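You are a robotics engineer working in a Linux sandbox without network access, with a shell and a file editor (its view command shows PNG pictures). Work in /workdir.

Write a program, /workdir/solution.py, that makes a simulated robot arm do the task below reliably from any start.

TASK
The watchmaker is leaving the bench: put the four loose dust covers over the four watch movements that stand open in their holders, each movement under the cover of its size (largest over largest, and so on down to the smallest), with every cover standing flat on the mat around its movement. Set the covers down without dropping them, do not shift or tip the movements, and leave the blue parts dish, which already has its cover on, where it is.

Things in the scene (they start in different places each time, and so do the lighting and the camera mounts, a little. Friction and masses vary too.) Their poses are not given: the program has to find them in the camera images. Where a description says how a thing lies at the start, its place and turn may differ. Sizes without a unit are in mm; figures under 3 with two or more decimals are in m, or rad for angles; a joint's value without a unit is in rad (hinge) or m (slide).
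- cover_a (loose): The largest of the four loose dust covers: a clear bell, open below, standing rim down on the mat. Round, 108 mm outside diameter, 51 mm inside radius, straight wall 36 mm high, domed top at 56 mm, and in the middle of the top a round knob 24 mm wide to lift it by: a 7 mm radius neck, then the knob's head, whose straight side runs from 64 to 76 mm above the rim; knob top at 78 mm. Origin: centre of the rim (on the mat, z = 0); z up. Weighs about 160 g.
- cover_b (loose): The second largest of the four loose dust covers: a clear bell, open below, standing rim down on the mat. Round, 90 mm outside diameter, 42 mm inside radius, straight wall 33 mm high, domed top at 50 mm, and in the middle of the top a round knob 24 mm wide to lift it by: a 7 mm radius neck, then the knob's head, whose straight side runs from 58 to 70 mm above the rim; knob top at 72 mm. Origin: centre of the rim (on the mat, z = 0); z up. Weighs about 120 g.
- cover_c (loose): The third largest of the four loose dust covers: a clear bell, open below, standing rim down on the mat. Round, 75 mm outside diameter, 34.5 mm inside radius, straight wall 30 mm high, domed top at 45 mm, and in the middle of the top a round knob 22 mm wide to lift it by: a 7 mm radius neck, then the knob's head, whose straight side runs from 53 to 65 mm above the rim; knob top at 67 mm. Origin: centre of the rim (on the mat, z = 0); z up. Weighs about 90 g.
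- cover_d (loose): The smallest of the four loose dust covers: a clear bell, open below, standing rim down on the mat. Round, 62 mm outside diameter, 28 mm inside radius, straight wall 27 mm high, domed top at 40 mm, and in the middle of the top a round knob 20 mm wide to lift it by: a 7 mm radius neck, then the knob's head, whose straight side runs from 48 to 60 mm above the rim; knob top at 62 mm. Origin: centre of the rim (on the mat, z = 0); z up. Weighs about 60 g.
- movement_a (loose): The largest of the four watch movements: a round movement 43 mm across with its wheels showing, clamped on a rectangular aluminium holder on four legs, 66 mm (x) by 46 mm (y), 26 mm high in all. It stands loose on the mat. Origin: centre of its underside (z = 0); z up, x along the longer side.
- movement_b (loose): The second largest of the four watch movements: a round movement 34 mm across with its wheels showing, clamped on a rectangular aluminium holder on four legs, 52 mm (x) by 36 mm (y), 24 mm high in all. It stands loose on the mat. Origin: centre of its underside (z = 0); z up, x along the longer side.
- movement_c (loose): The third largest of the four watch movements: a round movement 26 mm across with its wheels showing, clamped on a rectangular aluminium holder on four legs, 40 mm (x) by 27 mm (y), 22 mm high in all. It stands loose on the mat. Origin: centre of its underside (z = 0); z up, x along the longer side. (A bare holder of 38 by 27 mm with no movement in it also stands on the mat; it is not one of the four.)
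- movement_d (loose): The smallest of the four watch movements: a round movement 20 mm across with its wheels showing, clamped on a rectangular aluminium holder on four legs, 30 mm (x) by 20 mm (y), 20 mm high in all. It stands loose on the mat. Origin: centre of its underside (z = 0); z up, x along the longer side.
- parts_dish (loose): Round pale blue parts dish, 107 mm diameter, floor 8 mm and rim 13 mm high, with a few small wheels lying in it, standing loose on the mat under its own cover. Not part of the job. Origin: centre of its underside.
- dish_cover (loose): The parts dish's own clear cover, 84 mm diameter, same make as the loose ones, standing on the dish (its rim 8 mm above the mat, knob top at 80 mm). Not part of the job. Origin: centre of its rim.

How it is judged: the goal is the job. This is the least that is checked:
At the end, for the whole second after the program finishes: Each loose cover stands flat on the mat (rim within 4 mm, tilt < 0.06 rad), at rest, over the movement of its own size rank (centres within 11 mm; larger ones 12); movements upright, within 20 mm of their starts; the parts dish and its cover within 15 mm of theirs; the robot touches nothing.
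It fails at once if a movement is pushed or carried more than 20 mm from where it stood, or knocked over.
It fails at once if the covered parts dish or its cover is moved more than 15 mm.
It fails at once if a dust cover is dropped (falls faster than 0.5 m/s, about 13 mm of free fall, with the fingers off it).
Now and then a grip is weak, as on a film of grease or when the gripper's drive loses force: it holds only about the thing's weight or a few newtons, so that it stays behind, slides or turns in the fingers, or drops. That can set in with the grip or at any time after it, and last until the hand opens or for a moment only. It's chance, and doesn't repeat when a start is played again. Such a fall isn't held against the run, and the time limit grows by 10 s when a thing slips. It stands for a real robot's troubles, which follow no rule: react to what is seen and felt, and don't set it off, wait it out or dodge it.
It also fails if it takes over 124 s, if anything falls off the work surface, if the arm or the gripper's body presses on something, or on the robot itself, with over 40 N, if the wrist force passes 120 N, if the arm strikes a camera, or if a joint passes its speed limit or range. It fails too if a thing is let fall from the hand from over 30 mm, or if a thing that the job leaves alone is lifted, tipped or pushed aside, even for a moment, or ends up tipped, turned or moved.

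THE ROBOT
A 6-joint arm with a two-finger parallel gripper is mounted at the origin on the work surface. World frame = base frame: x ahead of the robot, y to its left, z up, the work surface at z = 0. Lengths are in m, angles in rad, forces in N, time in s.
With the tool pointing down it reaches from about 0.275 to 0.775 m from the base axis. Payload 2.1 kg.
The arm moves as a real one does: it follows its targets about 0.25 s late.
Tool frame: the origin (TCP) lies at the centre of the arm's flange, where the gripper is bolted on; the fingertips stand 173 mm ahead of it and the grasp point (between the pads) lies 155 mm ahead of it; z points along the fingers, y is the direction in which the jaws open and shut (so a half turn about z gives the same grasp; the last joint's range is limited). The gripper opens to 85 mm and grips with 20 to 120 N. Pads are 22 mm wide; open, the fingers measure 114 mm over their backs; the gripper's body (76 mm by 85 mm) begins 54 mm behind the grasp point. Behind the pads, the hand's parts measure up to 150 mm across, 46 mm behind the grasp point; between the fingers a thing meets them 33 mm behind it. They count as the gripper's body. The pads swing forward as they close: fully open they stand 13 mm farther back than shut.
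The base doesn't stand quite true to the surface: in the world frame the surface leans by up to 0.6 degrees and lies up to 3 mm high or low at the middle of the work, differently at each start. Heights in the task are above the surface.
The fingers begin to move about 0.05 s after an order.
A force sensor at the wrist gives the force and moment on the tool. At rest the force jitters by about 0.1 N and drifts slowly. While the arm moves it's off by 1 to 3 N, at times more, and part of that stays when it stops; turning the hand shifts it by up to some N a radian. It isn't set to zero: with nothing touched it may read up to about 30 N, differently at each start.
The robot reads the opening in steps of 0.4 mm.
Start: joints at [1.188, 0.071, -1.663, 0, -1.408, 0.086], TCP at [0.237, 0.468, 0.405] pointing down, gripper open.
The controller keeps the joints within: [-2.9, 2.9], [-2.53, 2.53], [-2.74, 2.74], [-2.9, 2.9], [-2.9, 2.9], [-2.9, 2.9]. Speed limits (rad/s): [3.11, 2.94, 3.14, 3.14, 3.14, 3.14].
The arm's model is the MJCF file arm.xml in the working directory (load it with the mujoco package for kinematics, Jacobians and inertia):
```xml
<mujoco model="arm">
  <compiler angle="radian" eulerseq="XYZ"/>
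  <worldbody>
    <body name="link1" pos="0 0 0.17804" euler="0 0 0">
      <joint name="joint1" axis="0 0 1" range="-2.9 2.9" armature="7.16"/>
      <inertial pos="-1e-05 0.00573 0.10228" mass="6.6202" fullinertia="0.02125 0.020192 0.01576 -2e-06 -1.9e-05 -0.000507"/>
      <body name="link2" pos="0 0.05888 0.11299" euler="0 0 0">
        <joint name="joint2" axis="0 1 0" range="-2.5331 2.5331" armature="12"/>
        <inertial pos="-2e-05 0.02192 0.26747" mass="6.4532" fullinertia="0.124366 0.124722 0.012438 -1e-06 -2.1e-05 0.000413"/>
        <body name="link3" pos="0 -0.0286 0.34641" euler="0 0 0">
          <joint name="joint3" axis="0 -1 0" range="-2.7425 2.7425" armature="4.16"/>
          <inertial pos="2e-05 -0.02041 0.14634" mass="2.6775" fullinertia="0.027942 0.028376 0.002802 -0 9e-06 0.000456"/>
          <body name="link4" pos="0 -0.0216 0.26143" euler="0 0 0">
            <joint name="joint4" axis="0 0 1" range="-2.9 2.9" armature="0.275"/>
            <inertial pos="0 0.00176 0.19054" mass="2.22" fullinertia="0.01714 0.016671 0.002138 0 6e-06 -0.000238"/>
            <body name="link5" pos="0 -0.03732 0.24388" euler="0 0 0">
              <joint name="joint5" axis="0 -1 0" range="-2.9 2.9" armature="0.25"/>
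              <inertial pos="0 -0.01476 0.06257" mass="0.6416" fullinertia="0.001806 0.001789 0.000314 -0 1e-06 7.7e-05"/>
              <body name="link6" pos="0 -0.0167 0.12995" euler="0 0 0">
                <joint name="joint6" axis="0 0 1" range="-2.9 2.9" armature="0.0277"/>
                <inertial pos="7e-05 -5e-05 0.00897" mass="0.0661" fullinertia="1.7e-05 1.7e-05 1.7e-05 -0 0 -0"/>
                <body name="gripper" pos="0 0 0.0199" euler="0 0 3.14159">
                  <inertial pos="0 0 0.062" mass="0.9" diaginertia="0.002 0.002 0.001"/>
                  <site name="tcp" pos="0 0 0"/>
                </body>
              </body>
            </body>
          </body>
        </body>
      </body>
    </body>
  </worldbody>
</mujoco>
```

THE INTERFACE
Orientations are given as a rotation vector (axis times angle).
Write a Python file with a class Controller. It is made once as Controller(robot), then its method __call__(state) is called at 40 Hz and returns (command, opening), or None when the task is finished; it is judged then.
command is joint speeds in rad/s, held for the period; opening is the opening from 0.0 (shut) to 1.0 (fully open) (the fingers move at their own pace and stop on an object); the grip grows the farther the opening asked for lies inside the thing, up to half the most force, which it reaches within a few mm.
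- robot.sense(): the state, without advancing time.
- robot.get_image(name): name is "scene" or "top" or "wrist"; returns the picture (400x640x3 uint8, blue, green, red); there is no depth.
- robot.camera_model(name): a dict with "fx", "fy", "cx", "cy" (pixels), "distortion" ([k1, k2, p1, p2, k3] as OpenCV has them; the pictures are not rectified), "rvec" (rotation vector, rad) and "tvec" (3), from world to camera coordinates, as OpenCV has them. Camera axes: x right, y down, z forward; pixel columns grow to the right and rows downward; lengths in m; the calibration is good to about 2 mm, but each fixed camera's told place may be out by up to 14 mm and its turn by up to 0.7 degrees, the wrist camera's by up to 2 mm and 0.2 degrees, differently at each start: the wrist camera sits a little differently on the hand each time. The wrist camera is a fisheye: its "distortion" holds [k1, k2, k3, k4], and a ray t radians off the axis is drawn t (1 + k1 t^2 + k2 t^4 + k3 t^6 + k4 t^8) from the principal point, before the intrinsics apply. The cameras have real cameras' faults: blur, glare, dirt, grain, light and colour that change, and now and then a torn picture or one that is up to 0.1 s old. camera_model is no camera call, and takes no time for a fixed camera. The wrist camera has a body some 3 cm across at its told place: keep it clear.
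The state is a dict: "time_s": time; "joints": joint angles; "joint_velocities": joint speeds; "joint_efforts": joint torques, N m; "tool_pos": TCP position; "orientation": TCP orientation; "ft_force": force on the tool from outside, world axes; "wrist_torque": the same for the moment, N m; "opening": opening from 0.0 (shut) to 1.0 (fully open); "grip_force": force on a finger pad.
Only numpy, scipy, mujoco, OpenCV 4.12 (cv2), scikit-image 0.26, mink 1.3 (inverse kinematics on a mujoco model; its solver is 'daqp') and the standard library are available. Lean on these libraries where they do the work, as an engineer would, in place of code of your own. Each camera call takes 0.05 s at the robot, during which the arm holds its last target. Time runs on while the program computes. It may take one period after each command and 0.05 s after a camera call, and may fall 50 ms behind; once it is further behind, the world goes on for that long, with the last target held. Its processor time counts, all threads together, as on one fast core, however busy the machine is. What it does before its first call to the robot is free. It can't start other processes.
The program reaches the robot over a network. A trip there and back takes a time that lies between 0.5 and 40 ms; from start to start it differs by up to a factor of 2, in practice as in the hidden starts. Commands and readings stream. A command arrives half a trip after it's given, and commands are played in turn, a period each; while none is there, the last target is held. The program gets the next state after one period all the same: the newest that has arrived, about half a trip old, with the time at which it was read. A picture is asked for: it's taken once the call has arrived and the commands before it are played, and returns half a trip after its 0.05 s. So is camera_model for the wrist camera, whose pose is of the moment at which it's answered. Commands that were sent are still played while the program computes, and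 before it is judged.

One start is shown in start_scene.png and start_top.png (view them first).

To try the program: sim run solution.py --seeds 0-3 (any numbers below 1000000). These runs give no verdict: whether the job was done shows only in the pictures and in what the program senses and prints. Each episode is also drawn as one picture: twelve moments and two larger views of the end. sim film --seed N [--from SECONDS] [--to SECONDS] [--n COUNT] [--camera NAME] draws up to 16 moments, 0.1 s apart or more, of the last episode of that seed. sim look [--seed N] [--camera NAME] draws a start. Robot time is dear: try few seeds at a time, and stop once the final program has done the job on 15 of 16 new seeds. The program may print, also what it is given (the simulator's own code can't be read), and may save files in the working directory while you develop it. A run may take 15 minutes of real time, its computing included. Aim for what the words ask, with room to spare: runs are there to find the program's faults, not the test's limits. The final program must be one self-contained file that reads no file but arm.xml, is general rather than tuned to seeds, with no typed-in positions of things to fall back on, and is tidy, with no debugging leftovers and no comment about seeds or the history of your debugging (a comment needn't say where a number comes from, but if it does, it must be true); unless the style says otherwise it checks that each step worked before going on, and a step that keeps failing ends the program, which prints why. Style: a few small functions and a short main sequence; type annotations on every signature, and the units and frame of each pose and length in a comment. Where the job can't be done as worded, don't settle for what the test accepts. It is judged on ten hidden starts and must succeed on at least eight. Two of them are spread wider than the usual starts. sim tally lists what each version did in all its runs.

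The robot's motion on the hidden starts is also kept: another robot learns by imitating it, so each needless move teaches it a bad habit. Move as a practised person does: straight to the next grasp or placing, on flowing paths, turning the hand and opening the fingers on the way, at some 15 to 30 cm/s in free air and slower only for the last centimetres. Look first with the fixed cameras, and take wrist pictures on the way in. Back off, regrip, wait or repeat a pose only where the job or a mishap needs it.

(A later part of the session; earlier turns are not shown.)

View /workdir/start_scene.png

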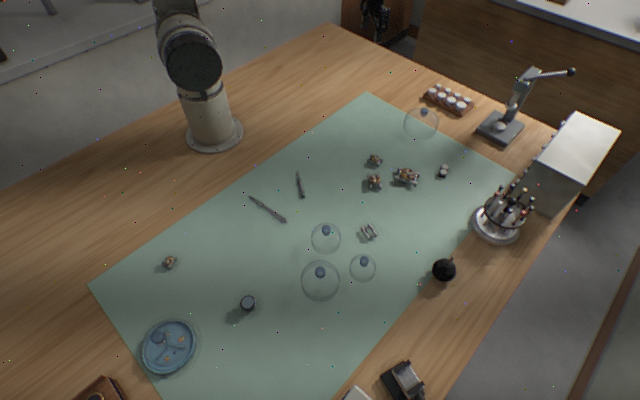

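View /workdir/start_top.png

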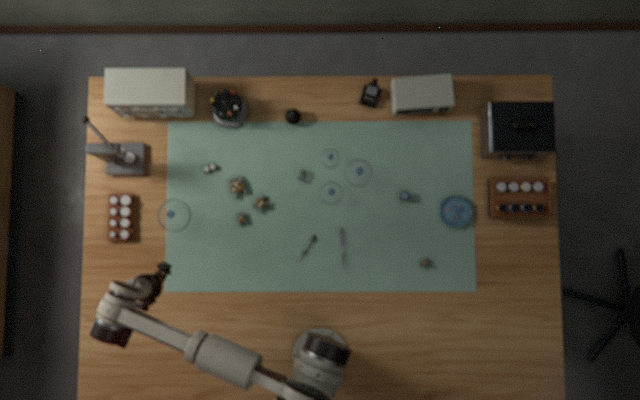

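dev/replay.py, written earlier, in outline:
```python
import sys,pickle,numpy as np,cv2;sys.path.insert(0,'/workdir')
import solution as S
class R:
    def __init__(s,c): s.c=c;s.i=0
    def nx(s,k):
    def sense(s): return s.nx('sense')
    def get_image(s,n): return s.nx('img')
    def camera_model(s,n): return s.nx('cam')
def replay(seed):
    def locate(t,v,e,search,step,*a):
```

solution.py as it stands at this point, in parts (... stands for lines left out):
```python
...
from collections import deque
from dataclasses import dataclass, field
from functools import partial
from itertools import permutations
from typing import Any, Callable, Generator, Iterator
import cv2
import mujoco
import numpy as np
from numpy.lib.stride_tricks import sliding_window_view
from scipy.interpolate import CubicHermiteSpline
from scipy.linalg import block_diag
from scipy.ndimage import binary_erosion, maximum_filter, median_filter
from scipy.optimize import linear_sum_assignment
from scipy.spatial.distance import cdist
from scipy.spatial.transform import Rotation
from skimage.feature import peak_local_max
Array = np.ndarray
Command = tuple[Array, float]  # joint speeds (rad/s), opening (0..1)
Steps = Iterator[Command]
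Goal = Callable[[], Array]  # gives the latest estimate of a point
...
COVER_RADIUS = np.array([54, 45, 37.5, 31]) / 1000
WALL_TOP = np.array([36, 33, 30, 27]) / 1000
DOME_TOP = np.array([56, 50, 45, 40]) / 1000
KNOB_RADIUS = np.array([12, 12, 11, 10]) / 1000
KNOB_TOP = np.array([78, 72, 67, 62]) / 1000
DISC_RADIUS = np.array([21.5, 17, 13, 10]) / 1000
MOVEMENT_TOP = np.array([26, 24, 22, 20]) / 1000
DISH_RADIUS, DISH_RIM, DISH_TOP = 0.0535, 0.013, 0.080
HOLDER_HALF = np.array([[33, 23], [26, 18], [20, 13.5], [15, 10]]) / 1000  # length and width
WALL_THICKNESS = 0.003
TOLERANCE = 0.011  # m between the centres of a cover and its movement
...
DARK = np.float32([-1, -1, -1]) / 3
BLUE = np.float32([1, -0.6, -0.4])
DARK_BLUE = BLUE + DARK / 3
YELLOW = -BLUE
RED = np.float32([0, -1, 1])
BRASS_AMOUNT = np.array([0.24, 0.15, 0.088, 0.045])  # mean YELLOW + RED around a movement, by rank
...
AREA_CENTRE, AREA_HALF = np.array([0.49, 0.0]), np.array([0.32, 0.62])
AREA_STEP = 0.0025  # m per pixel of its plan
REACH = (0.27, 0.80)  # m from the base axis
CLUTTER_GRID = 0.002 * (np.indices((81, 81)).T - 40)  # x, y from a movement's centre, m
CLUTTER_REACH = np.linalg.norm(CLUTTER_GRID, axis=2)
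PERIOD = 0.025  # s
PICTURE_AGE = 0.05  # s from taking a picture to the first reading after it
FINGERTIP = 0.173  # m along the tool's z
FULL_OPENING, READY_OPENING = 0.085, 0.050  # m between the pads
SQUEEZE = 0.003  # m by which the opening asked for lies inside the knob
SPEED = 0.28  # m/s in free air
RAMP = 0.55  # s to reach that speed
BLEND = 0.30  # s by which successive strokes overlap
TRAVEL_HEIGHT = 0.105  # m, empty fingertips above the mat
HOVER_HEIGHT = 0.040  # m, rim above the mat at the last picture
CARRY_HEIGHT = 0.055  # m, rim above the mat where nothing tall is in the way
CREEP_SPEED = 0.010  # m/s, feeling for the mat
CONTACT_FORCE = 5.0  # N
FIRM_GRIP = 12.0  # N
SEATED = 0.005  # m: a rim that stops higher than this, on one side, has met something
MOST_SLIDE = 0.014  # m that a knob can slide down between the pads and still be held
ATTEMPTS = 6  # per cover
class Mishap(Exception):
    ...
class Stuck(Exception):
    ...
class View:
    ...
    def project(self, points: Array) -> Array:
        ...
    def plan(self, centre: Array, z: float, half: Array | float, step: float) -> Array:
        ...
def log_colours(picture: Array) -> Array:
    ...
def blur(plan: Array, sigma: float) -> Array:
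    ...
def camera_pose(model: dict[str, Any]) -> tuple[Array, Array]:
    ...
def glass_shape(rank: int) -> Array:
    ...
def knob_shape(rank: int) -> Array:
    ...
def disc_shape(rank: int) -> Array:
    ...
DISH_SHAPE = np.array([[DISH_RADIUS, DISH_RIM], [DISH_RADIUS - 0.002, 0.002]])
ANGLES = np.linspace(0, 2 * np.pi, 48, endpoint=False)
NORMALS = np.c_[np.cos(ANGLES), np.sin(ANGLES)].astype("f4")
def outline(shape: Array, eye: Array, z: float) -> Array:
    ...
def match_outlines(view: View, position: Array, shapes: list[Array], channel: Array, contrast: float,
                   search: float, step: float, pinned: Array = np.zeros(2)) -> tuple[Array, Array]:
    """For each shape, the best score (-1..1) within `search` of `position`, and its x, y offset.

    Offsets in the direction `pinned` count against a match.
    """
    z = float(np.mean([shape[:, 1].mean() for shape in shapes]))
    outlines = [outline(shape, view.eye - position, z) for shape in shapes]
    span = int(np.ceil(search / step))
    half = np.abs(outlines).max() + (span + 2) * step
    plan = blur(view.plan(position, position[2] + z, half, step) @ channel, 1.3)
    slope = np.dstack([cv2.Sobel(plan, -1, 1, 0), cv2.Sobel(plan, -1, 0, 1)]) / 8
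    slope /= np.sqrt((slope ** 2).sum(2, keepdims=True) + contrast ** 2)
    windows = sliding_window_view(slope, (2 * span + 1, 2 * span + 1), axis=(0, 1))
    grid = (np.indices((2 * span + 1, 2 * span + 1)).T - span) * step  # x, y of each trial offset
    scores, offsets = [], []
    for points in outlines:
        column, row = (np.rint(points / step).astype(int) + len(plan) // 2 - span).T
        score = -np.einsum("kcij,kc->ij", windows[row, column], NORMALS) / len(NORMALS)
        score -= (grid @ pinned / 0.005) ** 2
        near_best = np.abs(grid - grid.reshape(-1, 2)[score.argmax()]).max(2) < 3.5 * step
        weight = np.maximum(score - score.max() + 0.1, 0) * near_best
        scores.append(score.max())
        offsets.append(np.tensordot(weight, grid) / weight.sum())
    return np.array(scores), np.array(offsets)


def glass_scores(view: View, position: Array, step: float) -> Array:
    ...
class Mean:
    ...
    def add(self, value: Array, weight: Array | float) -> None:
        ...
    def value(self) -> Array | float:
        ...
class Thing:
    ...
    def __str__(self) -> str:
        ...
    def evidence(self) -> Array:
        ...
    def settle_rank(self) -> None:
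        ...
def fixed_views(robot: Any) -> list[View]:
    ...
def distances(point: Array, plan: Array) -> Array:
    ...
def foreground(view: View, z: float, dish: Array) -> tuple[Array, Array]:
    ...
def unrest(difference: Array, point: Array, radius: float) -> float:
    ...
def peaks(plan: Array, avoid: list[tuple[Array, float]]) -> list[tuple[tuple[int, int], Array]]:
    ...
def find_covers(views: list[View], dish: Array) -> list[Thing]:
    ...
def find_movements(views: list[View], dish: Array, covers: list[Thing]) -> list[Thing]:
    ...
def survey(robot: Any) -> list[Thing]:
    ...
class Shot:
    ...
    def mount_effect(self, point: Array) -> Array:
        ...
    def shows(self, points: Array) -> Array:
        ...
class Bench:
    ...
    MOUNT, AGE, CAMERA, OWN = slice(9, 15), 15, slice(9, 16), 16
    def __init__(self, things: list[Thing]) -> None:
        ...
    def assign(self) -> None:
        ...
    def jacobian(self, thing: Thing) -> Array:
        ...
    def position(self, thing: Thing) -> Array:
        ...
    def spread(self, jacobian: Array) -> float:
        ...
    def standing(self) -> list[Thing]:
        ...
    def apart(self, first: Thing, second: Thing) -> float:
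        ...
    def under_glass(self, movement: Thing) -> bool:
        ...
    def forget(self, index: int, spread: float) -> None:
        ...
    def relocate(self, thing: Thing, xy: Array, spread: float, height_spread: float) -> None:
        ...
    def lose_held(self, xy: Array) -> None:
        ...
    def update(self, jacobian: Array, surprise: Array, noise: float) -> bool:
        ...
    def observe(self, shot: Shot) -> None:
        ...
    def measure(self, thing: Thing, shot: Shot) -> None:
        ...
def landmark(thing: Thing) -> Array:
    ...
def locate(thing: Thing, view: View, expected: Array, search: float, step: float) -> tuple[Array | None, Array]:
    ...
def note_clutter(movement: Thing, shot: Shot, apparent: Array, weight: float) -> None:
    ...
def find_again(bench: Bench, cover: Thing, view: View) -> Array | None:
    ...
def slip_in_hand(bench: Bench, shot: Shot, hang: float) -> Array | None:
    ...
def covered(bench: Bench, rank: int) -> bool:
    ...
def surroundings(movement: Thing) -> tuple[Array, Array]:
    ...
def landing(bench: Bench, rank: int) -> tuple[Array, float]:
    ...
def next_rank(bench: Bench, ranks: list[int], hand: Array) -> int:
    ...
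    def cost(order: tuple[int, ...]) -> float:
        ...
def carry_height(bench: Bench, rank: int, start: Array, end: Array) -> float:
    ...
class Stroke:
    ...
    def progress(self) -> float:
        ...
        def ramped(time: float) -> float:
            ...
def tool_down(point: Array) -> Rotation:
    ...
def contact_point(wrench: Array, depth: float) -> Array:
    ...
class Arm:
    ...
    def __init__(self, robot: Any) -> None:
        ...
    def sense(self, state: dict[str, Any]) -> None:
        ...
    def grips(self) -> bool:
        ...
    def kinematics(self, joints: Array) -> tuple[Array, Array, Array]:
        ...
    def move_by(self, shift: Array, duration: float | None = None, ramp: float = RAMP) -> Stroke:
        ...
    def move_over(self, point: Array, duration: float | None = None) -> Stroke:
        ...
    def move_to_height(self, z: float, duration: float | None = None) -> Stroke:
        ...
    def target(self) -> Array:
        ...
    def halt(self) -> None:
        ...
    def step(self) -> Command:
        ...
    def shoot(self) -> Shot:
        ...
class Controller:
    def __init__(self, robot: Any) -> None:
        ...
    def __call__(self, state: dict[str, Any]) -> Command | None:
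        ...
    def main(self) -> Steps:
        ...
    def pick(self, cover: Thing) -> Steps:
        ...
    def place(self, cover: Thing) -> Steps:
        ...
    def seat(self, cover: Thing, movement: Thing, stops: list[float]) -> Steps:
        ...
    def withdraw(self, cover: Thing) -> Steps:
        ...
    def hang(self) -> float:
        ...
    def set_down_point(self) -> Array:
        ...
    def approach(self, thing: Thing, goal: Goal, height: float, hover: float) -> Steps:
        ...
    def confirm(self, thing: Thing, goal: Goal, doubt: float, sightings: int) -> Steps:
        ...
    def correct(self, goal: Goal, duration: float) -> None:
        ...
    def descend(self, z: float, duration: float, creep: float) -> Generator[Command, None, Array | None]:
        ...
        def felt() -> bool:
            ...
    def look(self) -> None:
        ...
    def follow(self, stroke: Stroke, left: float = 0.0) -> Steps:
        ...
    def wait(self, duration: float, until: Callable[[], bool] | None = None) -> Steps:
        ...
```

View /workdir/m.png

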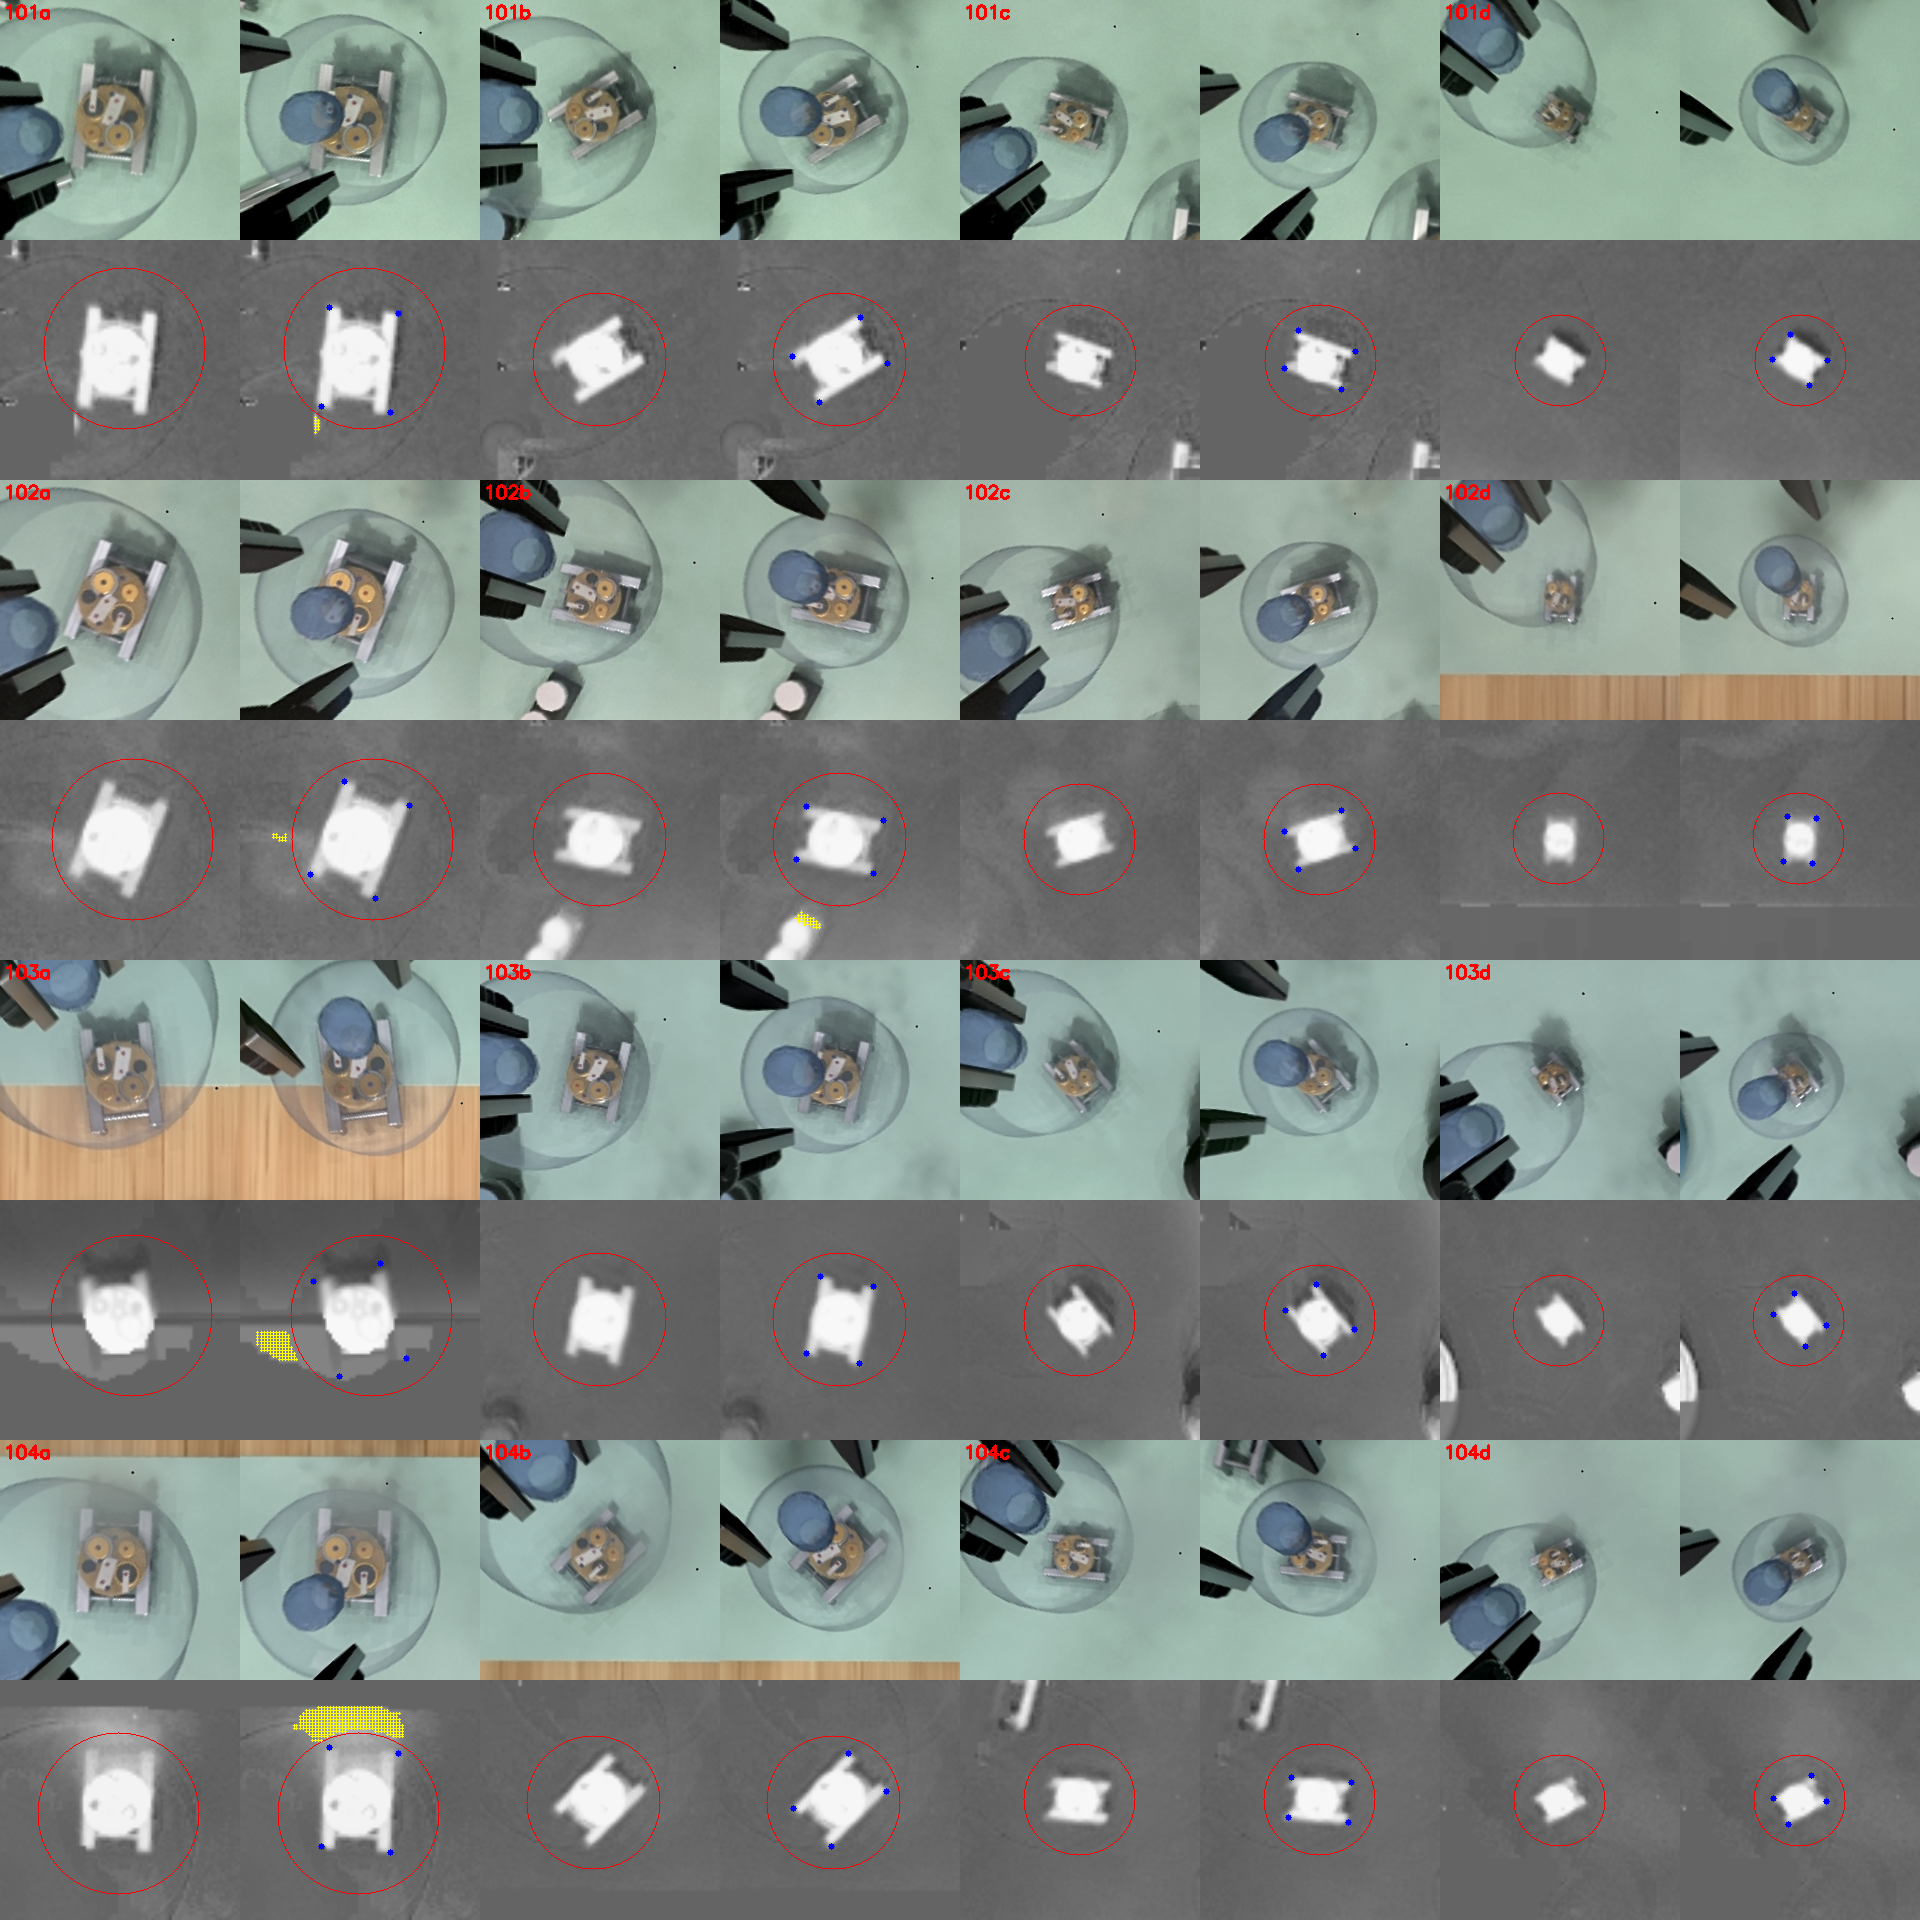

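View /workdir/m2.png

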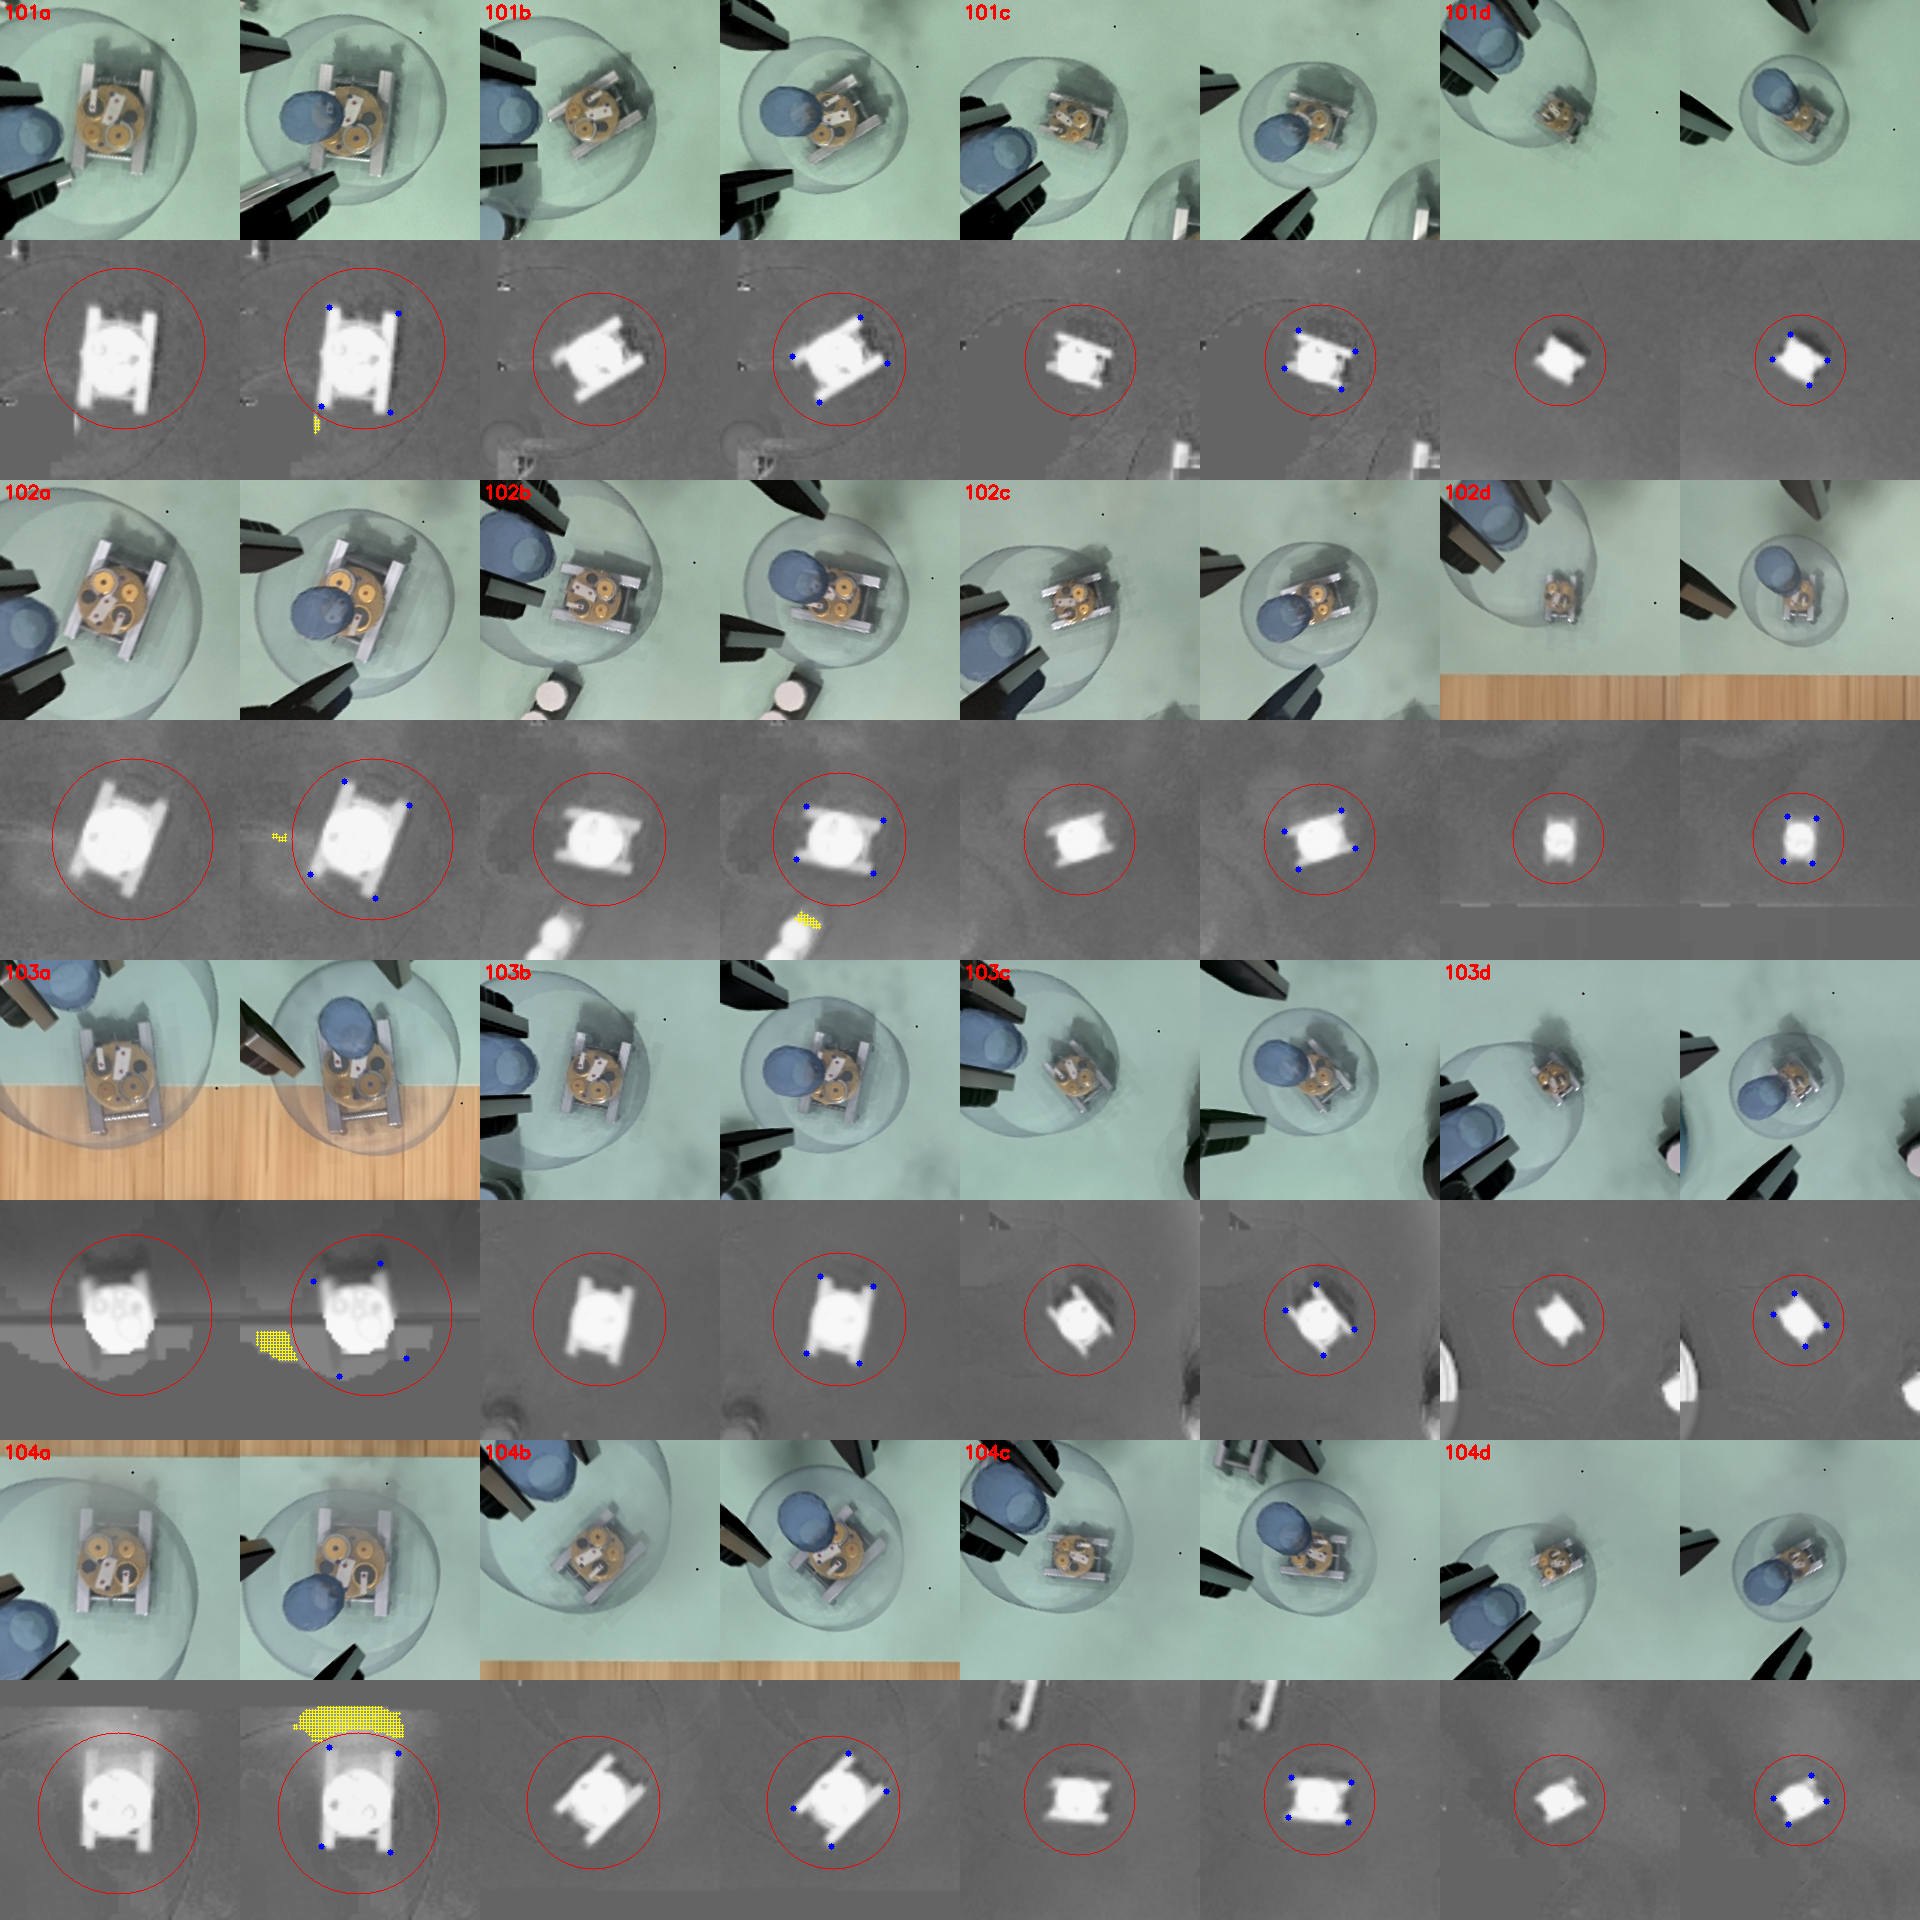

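```bash
cd /workdir; python dev/replay.py 100 5 >/dev/null; python dev/replay.py 104 0 | grep -E "^t|cover   1|movement1|down|->" | head -70| cut -c1-130;  python dev/replay.py 100 5 >/dev/null
```

View /workdir/m.png

```text
t 0.7583 tip [0.24 0.47 0.23] v [ 0. -0.  0.]
   movement1 d=0.40 search 50 step 1.2 [15.77  3.31] [0.38 0.9  0.45 0.58] abs [393.27 453.31]
   -> age 0.2643205261306646 plane [0.4  0.81 1.35] mount [-0.03 -0.06  0.1 ] 35ms
t 2.6083 tip [0.5  0.22 0.16] v [ 0.2  -0.19 -0.06]
   cover   1 d=0.40 search 19 step 1.4 [1.35 0.37] [0.52 0.97 0.28 0.07] abs [681.72  38.92]
   movement1 d=0.39 search 14 step 1.4 [-4.84 -0.45] [0.39 0.7  0.68 0.56] abs [392.92 449.6 ]
   -> age 0.3323877420493528 plane [ 0.35 -0.64  0.8 ] mount [-0.17 -0.54  0.09] 50ms
t 3.3333 tip [0.63 0.09 0.12] v [ 0.19 -0.2  -0.06]
   cover   1 d=0.28 search 30 step 0.8 [ 2.08 -4.21] [ 0.46  0.98 -0.06  0.11] abs [682.66  36.28]
   -> age -0.014060336427818381 plane [-0.26 -0.81  1.72] mount [-0.29 -0.59 -0.06] 25ms
t 3.9083 tip [0.68 0.04 0.1 ] v [ 0.02 -0.02 -0.06]
   cover   1 d=0.25 search 16 step 0.6 [ 0.98 -1.8 ] [0.01 0.98 0.1  0.05] abs [682.16  35.92]
   -> age -0.17004948238582862 plane [-0.7  -1.14  0.98] mount [-0.36 -0.57 -0.17] 14ms
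t 7.0417 tip [0.53 0.25 0.16] v [-0.16  0.23 -0.  ]
   movement1 d=0.40 search 10 step 1.5 [ 0.56 -1.44] [0.41 0.74 0.71 0.6 ] abs [390.44 451.55]
   -> age 0.08062253643471422 plane [-0.77 -0.82  0.98] mount [-0.37 -0.72 -0.18] 34ms
t 7.775 tip [0.43 0.4  0.16] v [-0.15  0.22 -0.  ]
   movement1 d=0.31 search 28 step 0.9 [-2.48  2.45] [0.36 0.78 0.58 0.58] abs [390.4  454.06]
   -> age 0.1871829338366913 plane [-0.72 -0.96  0.96] mount [-0.36 -0.81 -0.17] 36ms
t 8.4833 tip [0.39 0.45 0.12] v [-0.01  0.01 -0.12]
   movement1 d=0.28 search 9 step 0.8 [-0.14  0.45] [0.21 0.71 0.39 0.45] abs [392.62 452.41]
   -> age 0.2435622839588377 plane [-0.78 -0.93  1.01] mount [-0.35 -0.74 -0.19] 21ms
down 1 -2.3 offset [0.3 0.4] gap 102.7 lever 0.1 slip [0. 0. 0.]
t 10.9917 tip [0.39 0.45 0.08] v [0.   0.   0.12]
   cover   1 d=0.24 search 17 step 0.6 [-4.99 -0.19] [0.41 0.77 0.05 0.52] abs [387.83 452.22]
   -> age 0.06062852620411661 plane [-0.37  1.79 -1.13] mount [-0.34 -0.75 -0.08] 20ms
t 11.5 tip [0.41 0.45 0.1 ] v [ 0.09 -0.04  0.01]
   -> age 0.09865217258574635 plane [-0.36  2.45 -0.72] mount [-0.38 -0.74 -0.08] 17ms
t 12.225 tip [0.55 0.38 0.1 ] v [ 0.24 -0.11 -0.  ]
   -> age 0.07114044192091076 plane [-0.34  2.57 -0.63] mount [-0.39 -0.75 -0.08] 16ms
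t 12.8 tip [0.6  0.36 0.09] v [ 0.02 -0.01 -0.06]
   -> age 0.048756247326920577 plane [-0.32  2.7  -0.51] mount [-0.41 -0.75 -0.07] 13ms
t 15.1 tip [0.53 0.32 0.11] v [-0.2  -0.1   0.01]
   -> age 0.03191992741769804 plane [-0.31  2.71 -0.51] mount [-0.41 -0.69 -0.07] 6ms
t 15.6333 tip [0.49 0.3  0.1 ] v [-0.02 -0.01 -0.04]
   cover   1 d=0.31 search 10 step 1.1 [-1.76  2.36] [0.12 0.93 0.34 0.23] abs [386.53 454.49]
   -> age -0.27932280806823384 plane [-0.03  2.04 -0.17] mount [-0.37 -0.67 -0.01] 19ms
down 2 0.4 offset [0.3 0.2] gap 63.8 lever 0.28 slip [0. 0. 0.]
t 17.9167 tip [0.48 0.3  0.09] v [0.   0.   0.12]
   cover   1 d=0.29 search 16 step 1.1 [-6.   4.8] [0.41 0.78 0.34 0.37] abs [380.7  458.62]
   -> age -0.4673225267690738 plane [ 0.18  1.31 -0.23] mount [-0.38 -0.69  0.04] 24ms
t 18.8 tip [0.52 0.21 0.11] v [ 0.09 -0.23  0.  ]
   -> age -0.4812764611698764 plane [ 0.19  1.29 -0.25] mount [-0.39 -0.7   0.05] 38ms
t 19.3583 tip [0.54 0.15 0.1 ] v [ 0.01 -0.02 -0.04]
   -> age -0.4827907773419808 plane [ 0.14  1.33 -0.22] mount [-0.4  -0.7   0.04] 23ms
t 22.8917 tip [ 0.53 -0.23  0.16] v [-0.01 -0.28  0.  ]
   -> age -0.6226057952691347 plane [-0.42  2.81  1.72] mount [-0.4  -0.67 -0.11] 42ms
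t 23.6167 tip [ 0.52 -0.4   0.16] v [-0.02 -0.23 -0.  ]
   -> age -0.5691186924997013 plane [-0.6   3.07  2.29] mount [-0.46 -0.62 -0.16] 41ms
t 24.3167 tip [ 0.52 -0.45  0.13] v [-0.   -0.01 -0.13]
   -> age -0.7452204764021342 plane [-1.05  4.13  3.82] mount [-0.57 -0.62 -0.27] 32ms
down 0 -0.7 offset [0.4 8.2] gap 1.0 lever 0.33 slip [0. 0. 0.]
t 26.6417 tip [ 0.52 -0.44  0.08] v [ 0.  -0.   0.1]
   -> age -0.7062645497599842 plane [-1.15  4.66  4.42] mount [-0.57 -0.62 -0.3 ] 33ms
t 27.375 tip [ 0.49 -0.39  0.1 ] v [-0.08  0.21  0.01]
   -> age -0.5429032665220511 plane [-1.26  4.55  4.61] mount [-0.58 -0.6  -0.33] 33ms
t 28.1083 tip [ 0.43 -0.22  0.1 ] v [-0.1   0.25  0.  ]
   -> age -0.43403007377107317 plane [-1.23  4.05  4.43] mount [-0.56 -0.59 -0.33] 35ms
t 28.7167 tip [ 0.41 -0.17  0.09] v [-0.01  0.01 -0.07]
   -> age -0.41812341244470347 plane [-1.18  3.73  4.3 ] mount [-0.56 -0.59 -0.32] 31ms
t 31.125 tip [ 0.35 -0.25  0.1 ] v [-0.15 -0.2   0.  ]
   -> age -0.4298769258907488 plane [-1.18  3.74  4.3 ] mount [-0.55 -0.55 -0.33] 27ms
t 31.6583 tip [ 0.31 -0.29  0.09] v [-0.01 -0.02 -0.03]
   -> age -0.21871483919158027 plane [-1.31  3.64  4.52] mount [-0.5  -0.53 -0.37] 20ms
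down 3 0.7 offset [ 0.4 -0.3] gap 166.9 lever 0.34 slip [0. 0. 0.]
t 33.9083 tip [ 0.31 -0.29  0.08] v [ 0.   -0.    0.13]
   -> age -0.20824002210218728 plane [-1.32  3.22  4.44] mount [-0.47 -0.52 -0.37] 23ms
```

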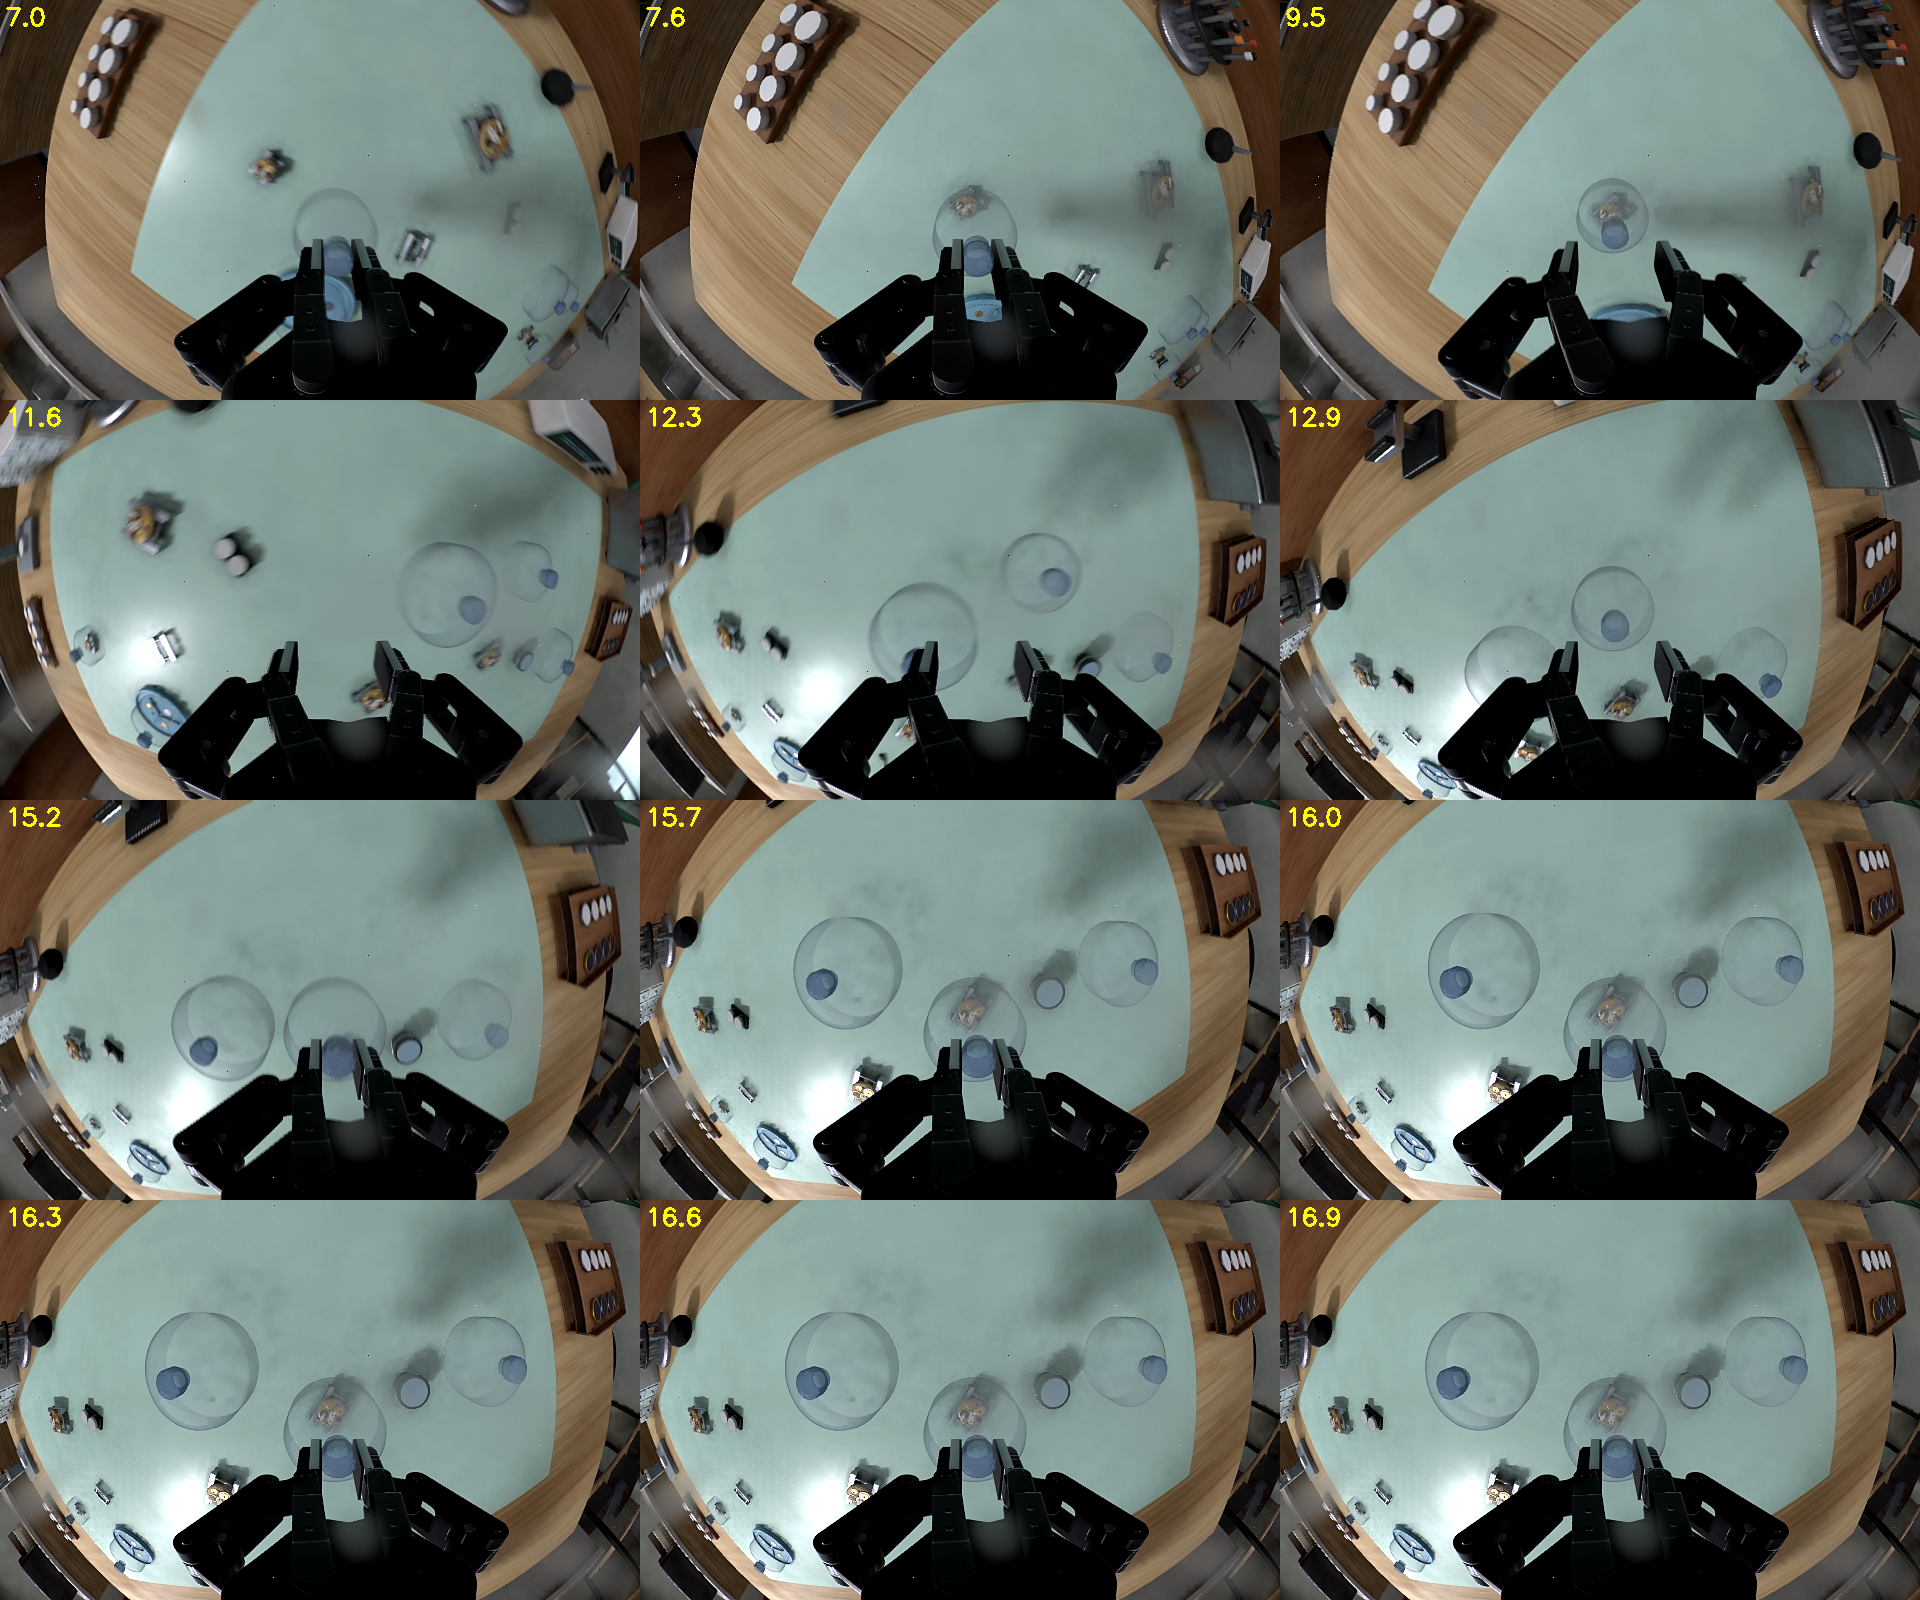

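```bash
cd /workdir; python - <<'E'
s=open('solution.py').read()
a='''    slope /= np.sqrt((slope ** 2).sum(2, keepdims=True) + contrast ** 2)
'''
assert a in s
open('dev/sol_prev.py','w').write(s)
E
cat > dev/n.py <<'E'
from replay import *
import io,contextlib
data=[]
loc=S.locate
for seed in range(100,108):
    rec=[]
    def locate(t,v,e,search,step):
        if search!=0.022: rec.append((t,t.rank,v,e,search,step,t in replay.c.bench.covers+replay.c.bench.movements, t.kind=='cover' and t in replay.c.bench.covers and S.covered(replay.c.bench,t.rank)))
        return loc(t,v,e,search,step)
    S.locate=locate
    with contextlib.redirect_stdout(io.StringIO()): replay(seed)
    data+=[(seed,t.kind)+tuple(r) for t,*r in rec]
pickle.dump([d[:3]+(S.View(d[3].image.astype('f2'),d[3].lens,d[3].rotation,d[3].eye,True),)+d[4:] for d in data],open('dev/data/set.bin','wb'))
E
python dev/n.py; cat > dev/o.py <<'E'
import sys,pickle,numpy as np,cv2;sys.path.insert(0,'/workdir')
import solution as S
np.set_printoptions(precision=2,suppress=True,linewidth=180)
D=pickle.load(open('dev/data/set.bin','rb'))
for d in D: d[3].image=d[3].image.astype('f4')
C=[d for d in D if d[1]=='cover' and d[7]]
for name,ch,con in (('db.02',S.DARK_BLUE,.02),('b.02',S.BLUE,.02),('b.01',S.BLUE,.01),('b.04',S.BLUE,.04),('b+d/8',S.BLUE+S.DARK/8,.02),('db.04',S.DARK_BLUE,.04)):
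    o=[]
    for seed,k,r,v,e,se,st,ch_,cov in C:
        (f,),(off,)=S.match_outlines(v,e,[S.knob_shape(r)],ch,con,se,st);s2=max(st,.001)
        (g,),(go,)=S.match_outlines(v,e+np.r_[off,0],[S.glass_shape(r)+[s2*.5,0]],S.DARK,.003,.008,s2)
        o.append((cov,f,g,np.linalg.norm(go)*1e3))
    o=np.array(o)
    for c in(0,1): x=o[o[:,0]==c];print(name,c,len(x),'fit',np.percentile(x[:,1],[1,5,25,50]),'glass',np.percentile(x[:,2],[1,5,50]),'res',np.percentile(x[:,3],[50,75,90,95,99]))
M=[d for d in D if d[1]=='movement']
for con in(.04,.025,.015):
    o=[];w=[]
    for seed,k,r,v,e,se,st,ch_,cov in M:
        f,off=S.match_outlines(v,e,[S.disc_shape(i) for i in range(4)],S.YELLOW,con,se,st)
        if ch_: o.append((f[r],f[r]-np.delete(f,r).max(),st))
        else: w.append(f.max())
    o=np.array(o);n=o[o[:,2]<.001]
    print(con,'true',np.percentile(o[:,0],[1,5,25,50]),'margin',np.percentile(o[:,1],[1,5,25,50]),'near',np.percentile(n[:,0],[1,5,25,50]),np.percentile(n[:,1],[1,5,25,50]),'false',np.percentile(w,[50,90,97,100]))
E
python dev/o.py
```

```text
db.02 0 190 fit [0.76 0.87 0.89 0.94] glass [0.48 0.63 0.95] res [1.27 1.71 2.72 3.67 4.72]
db.02 1 116 fit [0.79 0.85 0.9  0.93] glass [0.59 0.64 0.92] res [1.62 2.47 4.67 5.86 7.16]
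b.02 0 190 fit [0.53 0.75 0.81 0.86] glass [0.48 0.62 0.95] res [1.26 1.84 2.9  3.73 4.59]
b.02 1 116 fit [0.53 0.73 0.83 0.86] glass [0.59 0.63 0.92] res [1.46 2.26 4.23 5.08 6.85]
b.01 0 190 fit [0.77 0.89 0.91 0.95] glass [0.47 0.65 0.95] res [1.37 2.15 3.34 4.36 6.  ]
b.01 1 116 fit [0.74 0.88 0.93 0.94] glass [0.6  0.64 0.92] res [1.43 2.46 4.27 5.35 7.29]
b.04 0 190 fit [0.3  0.53 0.62 0.67] glass [0.48 0.64 0.95] res [1.2  1.57 2.54 3.38 4.21]
b.04 1 116 fit [0.32 0.5  0.63 0.68] glass [0.59 0.63 0.92] res [1.52 2.14 3.8  4.82 6.57]
b+d/8 0 190 fit [0.64 0.81 0.85 0.9 ] glass [0.48 0.63 0.95] res [1.26 1.68 2.83 3.71 4.5 ]
b+d/8 1 116 fit [0.66 0.8  0.87 0.89] glass [0.6  0.63 0.92] res [1.53 2.32 4.61 5.59 6.8 ]
db.04 0 190 fit [0.52 0.71 0.76 0.83] glass [0.48 0.64 0.95] res [1.19 1.54 2.49 3.11 4.15]
db.04 1 116 fit [0.58 0.68 0.77 0.82] glass [0.59 0.63 0.92] res [1.54 2.18 4.26 5.65 6.76]
0.04 true [0.45 0.49 0.63 0.72] margin [-0.16  0.01  0.14  0.2 ] near [0.48 0.49 0.51 0.69] [-0.04  0.08  0.15  0.2 ] false [0.24 0.44 0.5  0.67]
0.025 true [0.54 0.65 0.74 0.83] margin [-0.18  0.02  0.14  0.21] near [0.64 0.65 0.66 0.82] [-0.03  0.1   0.2   0.24] false [0.32 0.53 0.61 0.76]
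0.015 true [0.64 0.79 0.84 0.9 ] margin [-0.17  0.03  0.13  0.24] near [0.79 0.79 0.81 0.9 ] [-0.    0.11  0.23  0.26] false [0.42 0.62 0.69 0.82]
```

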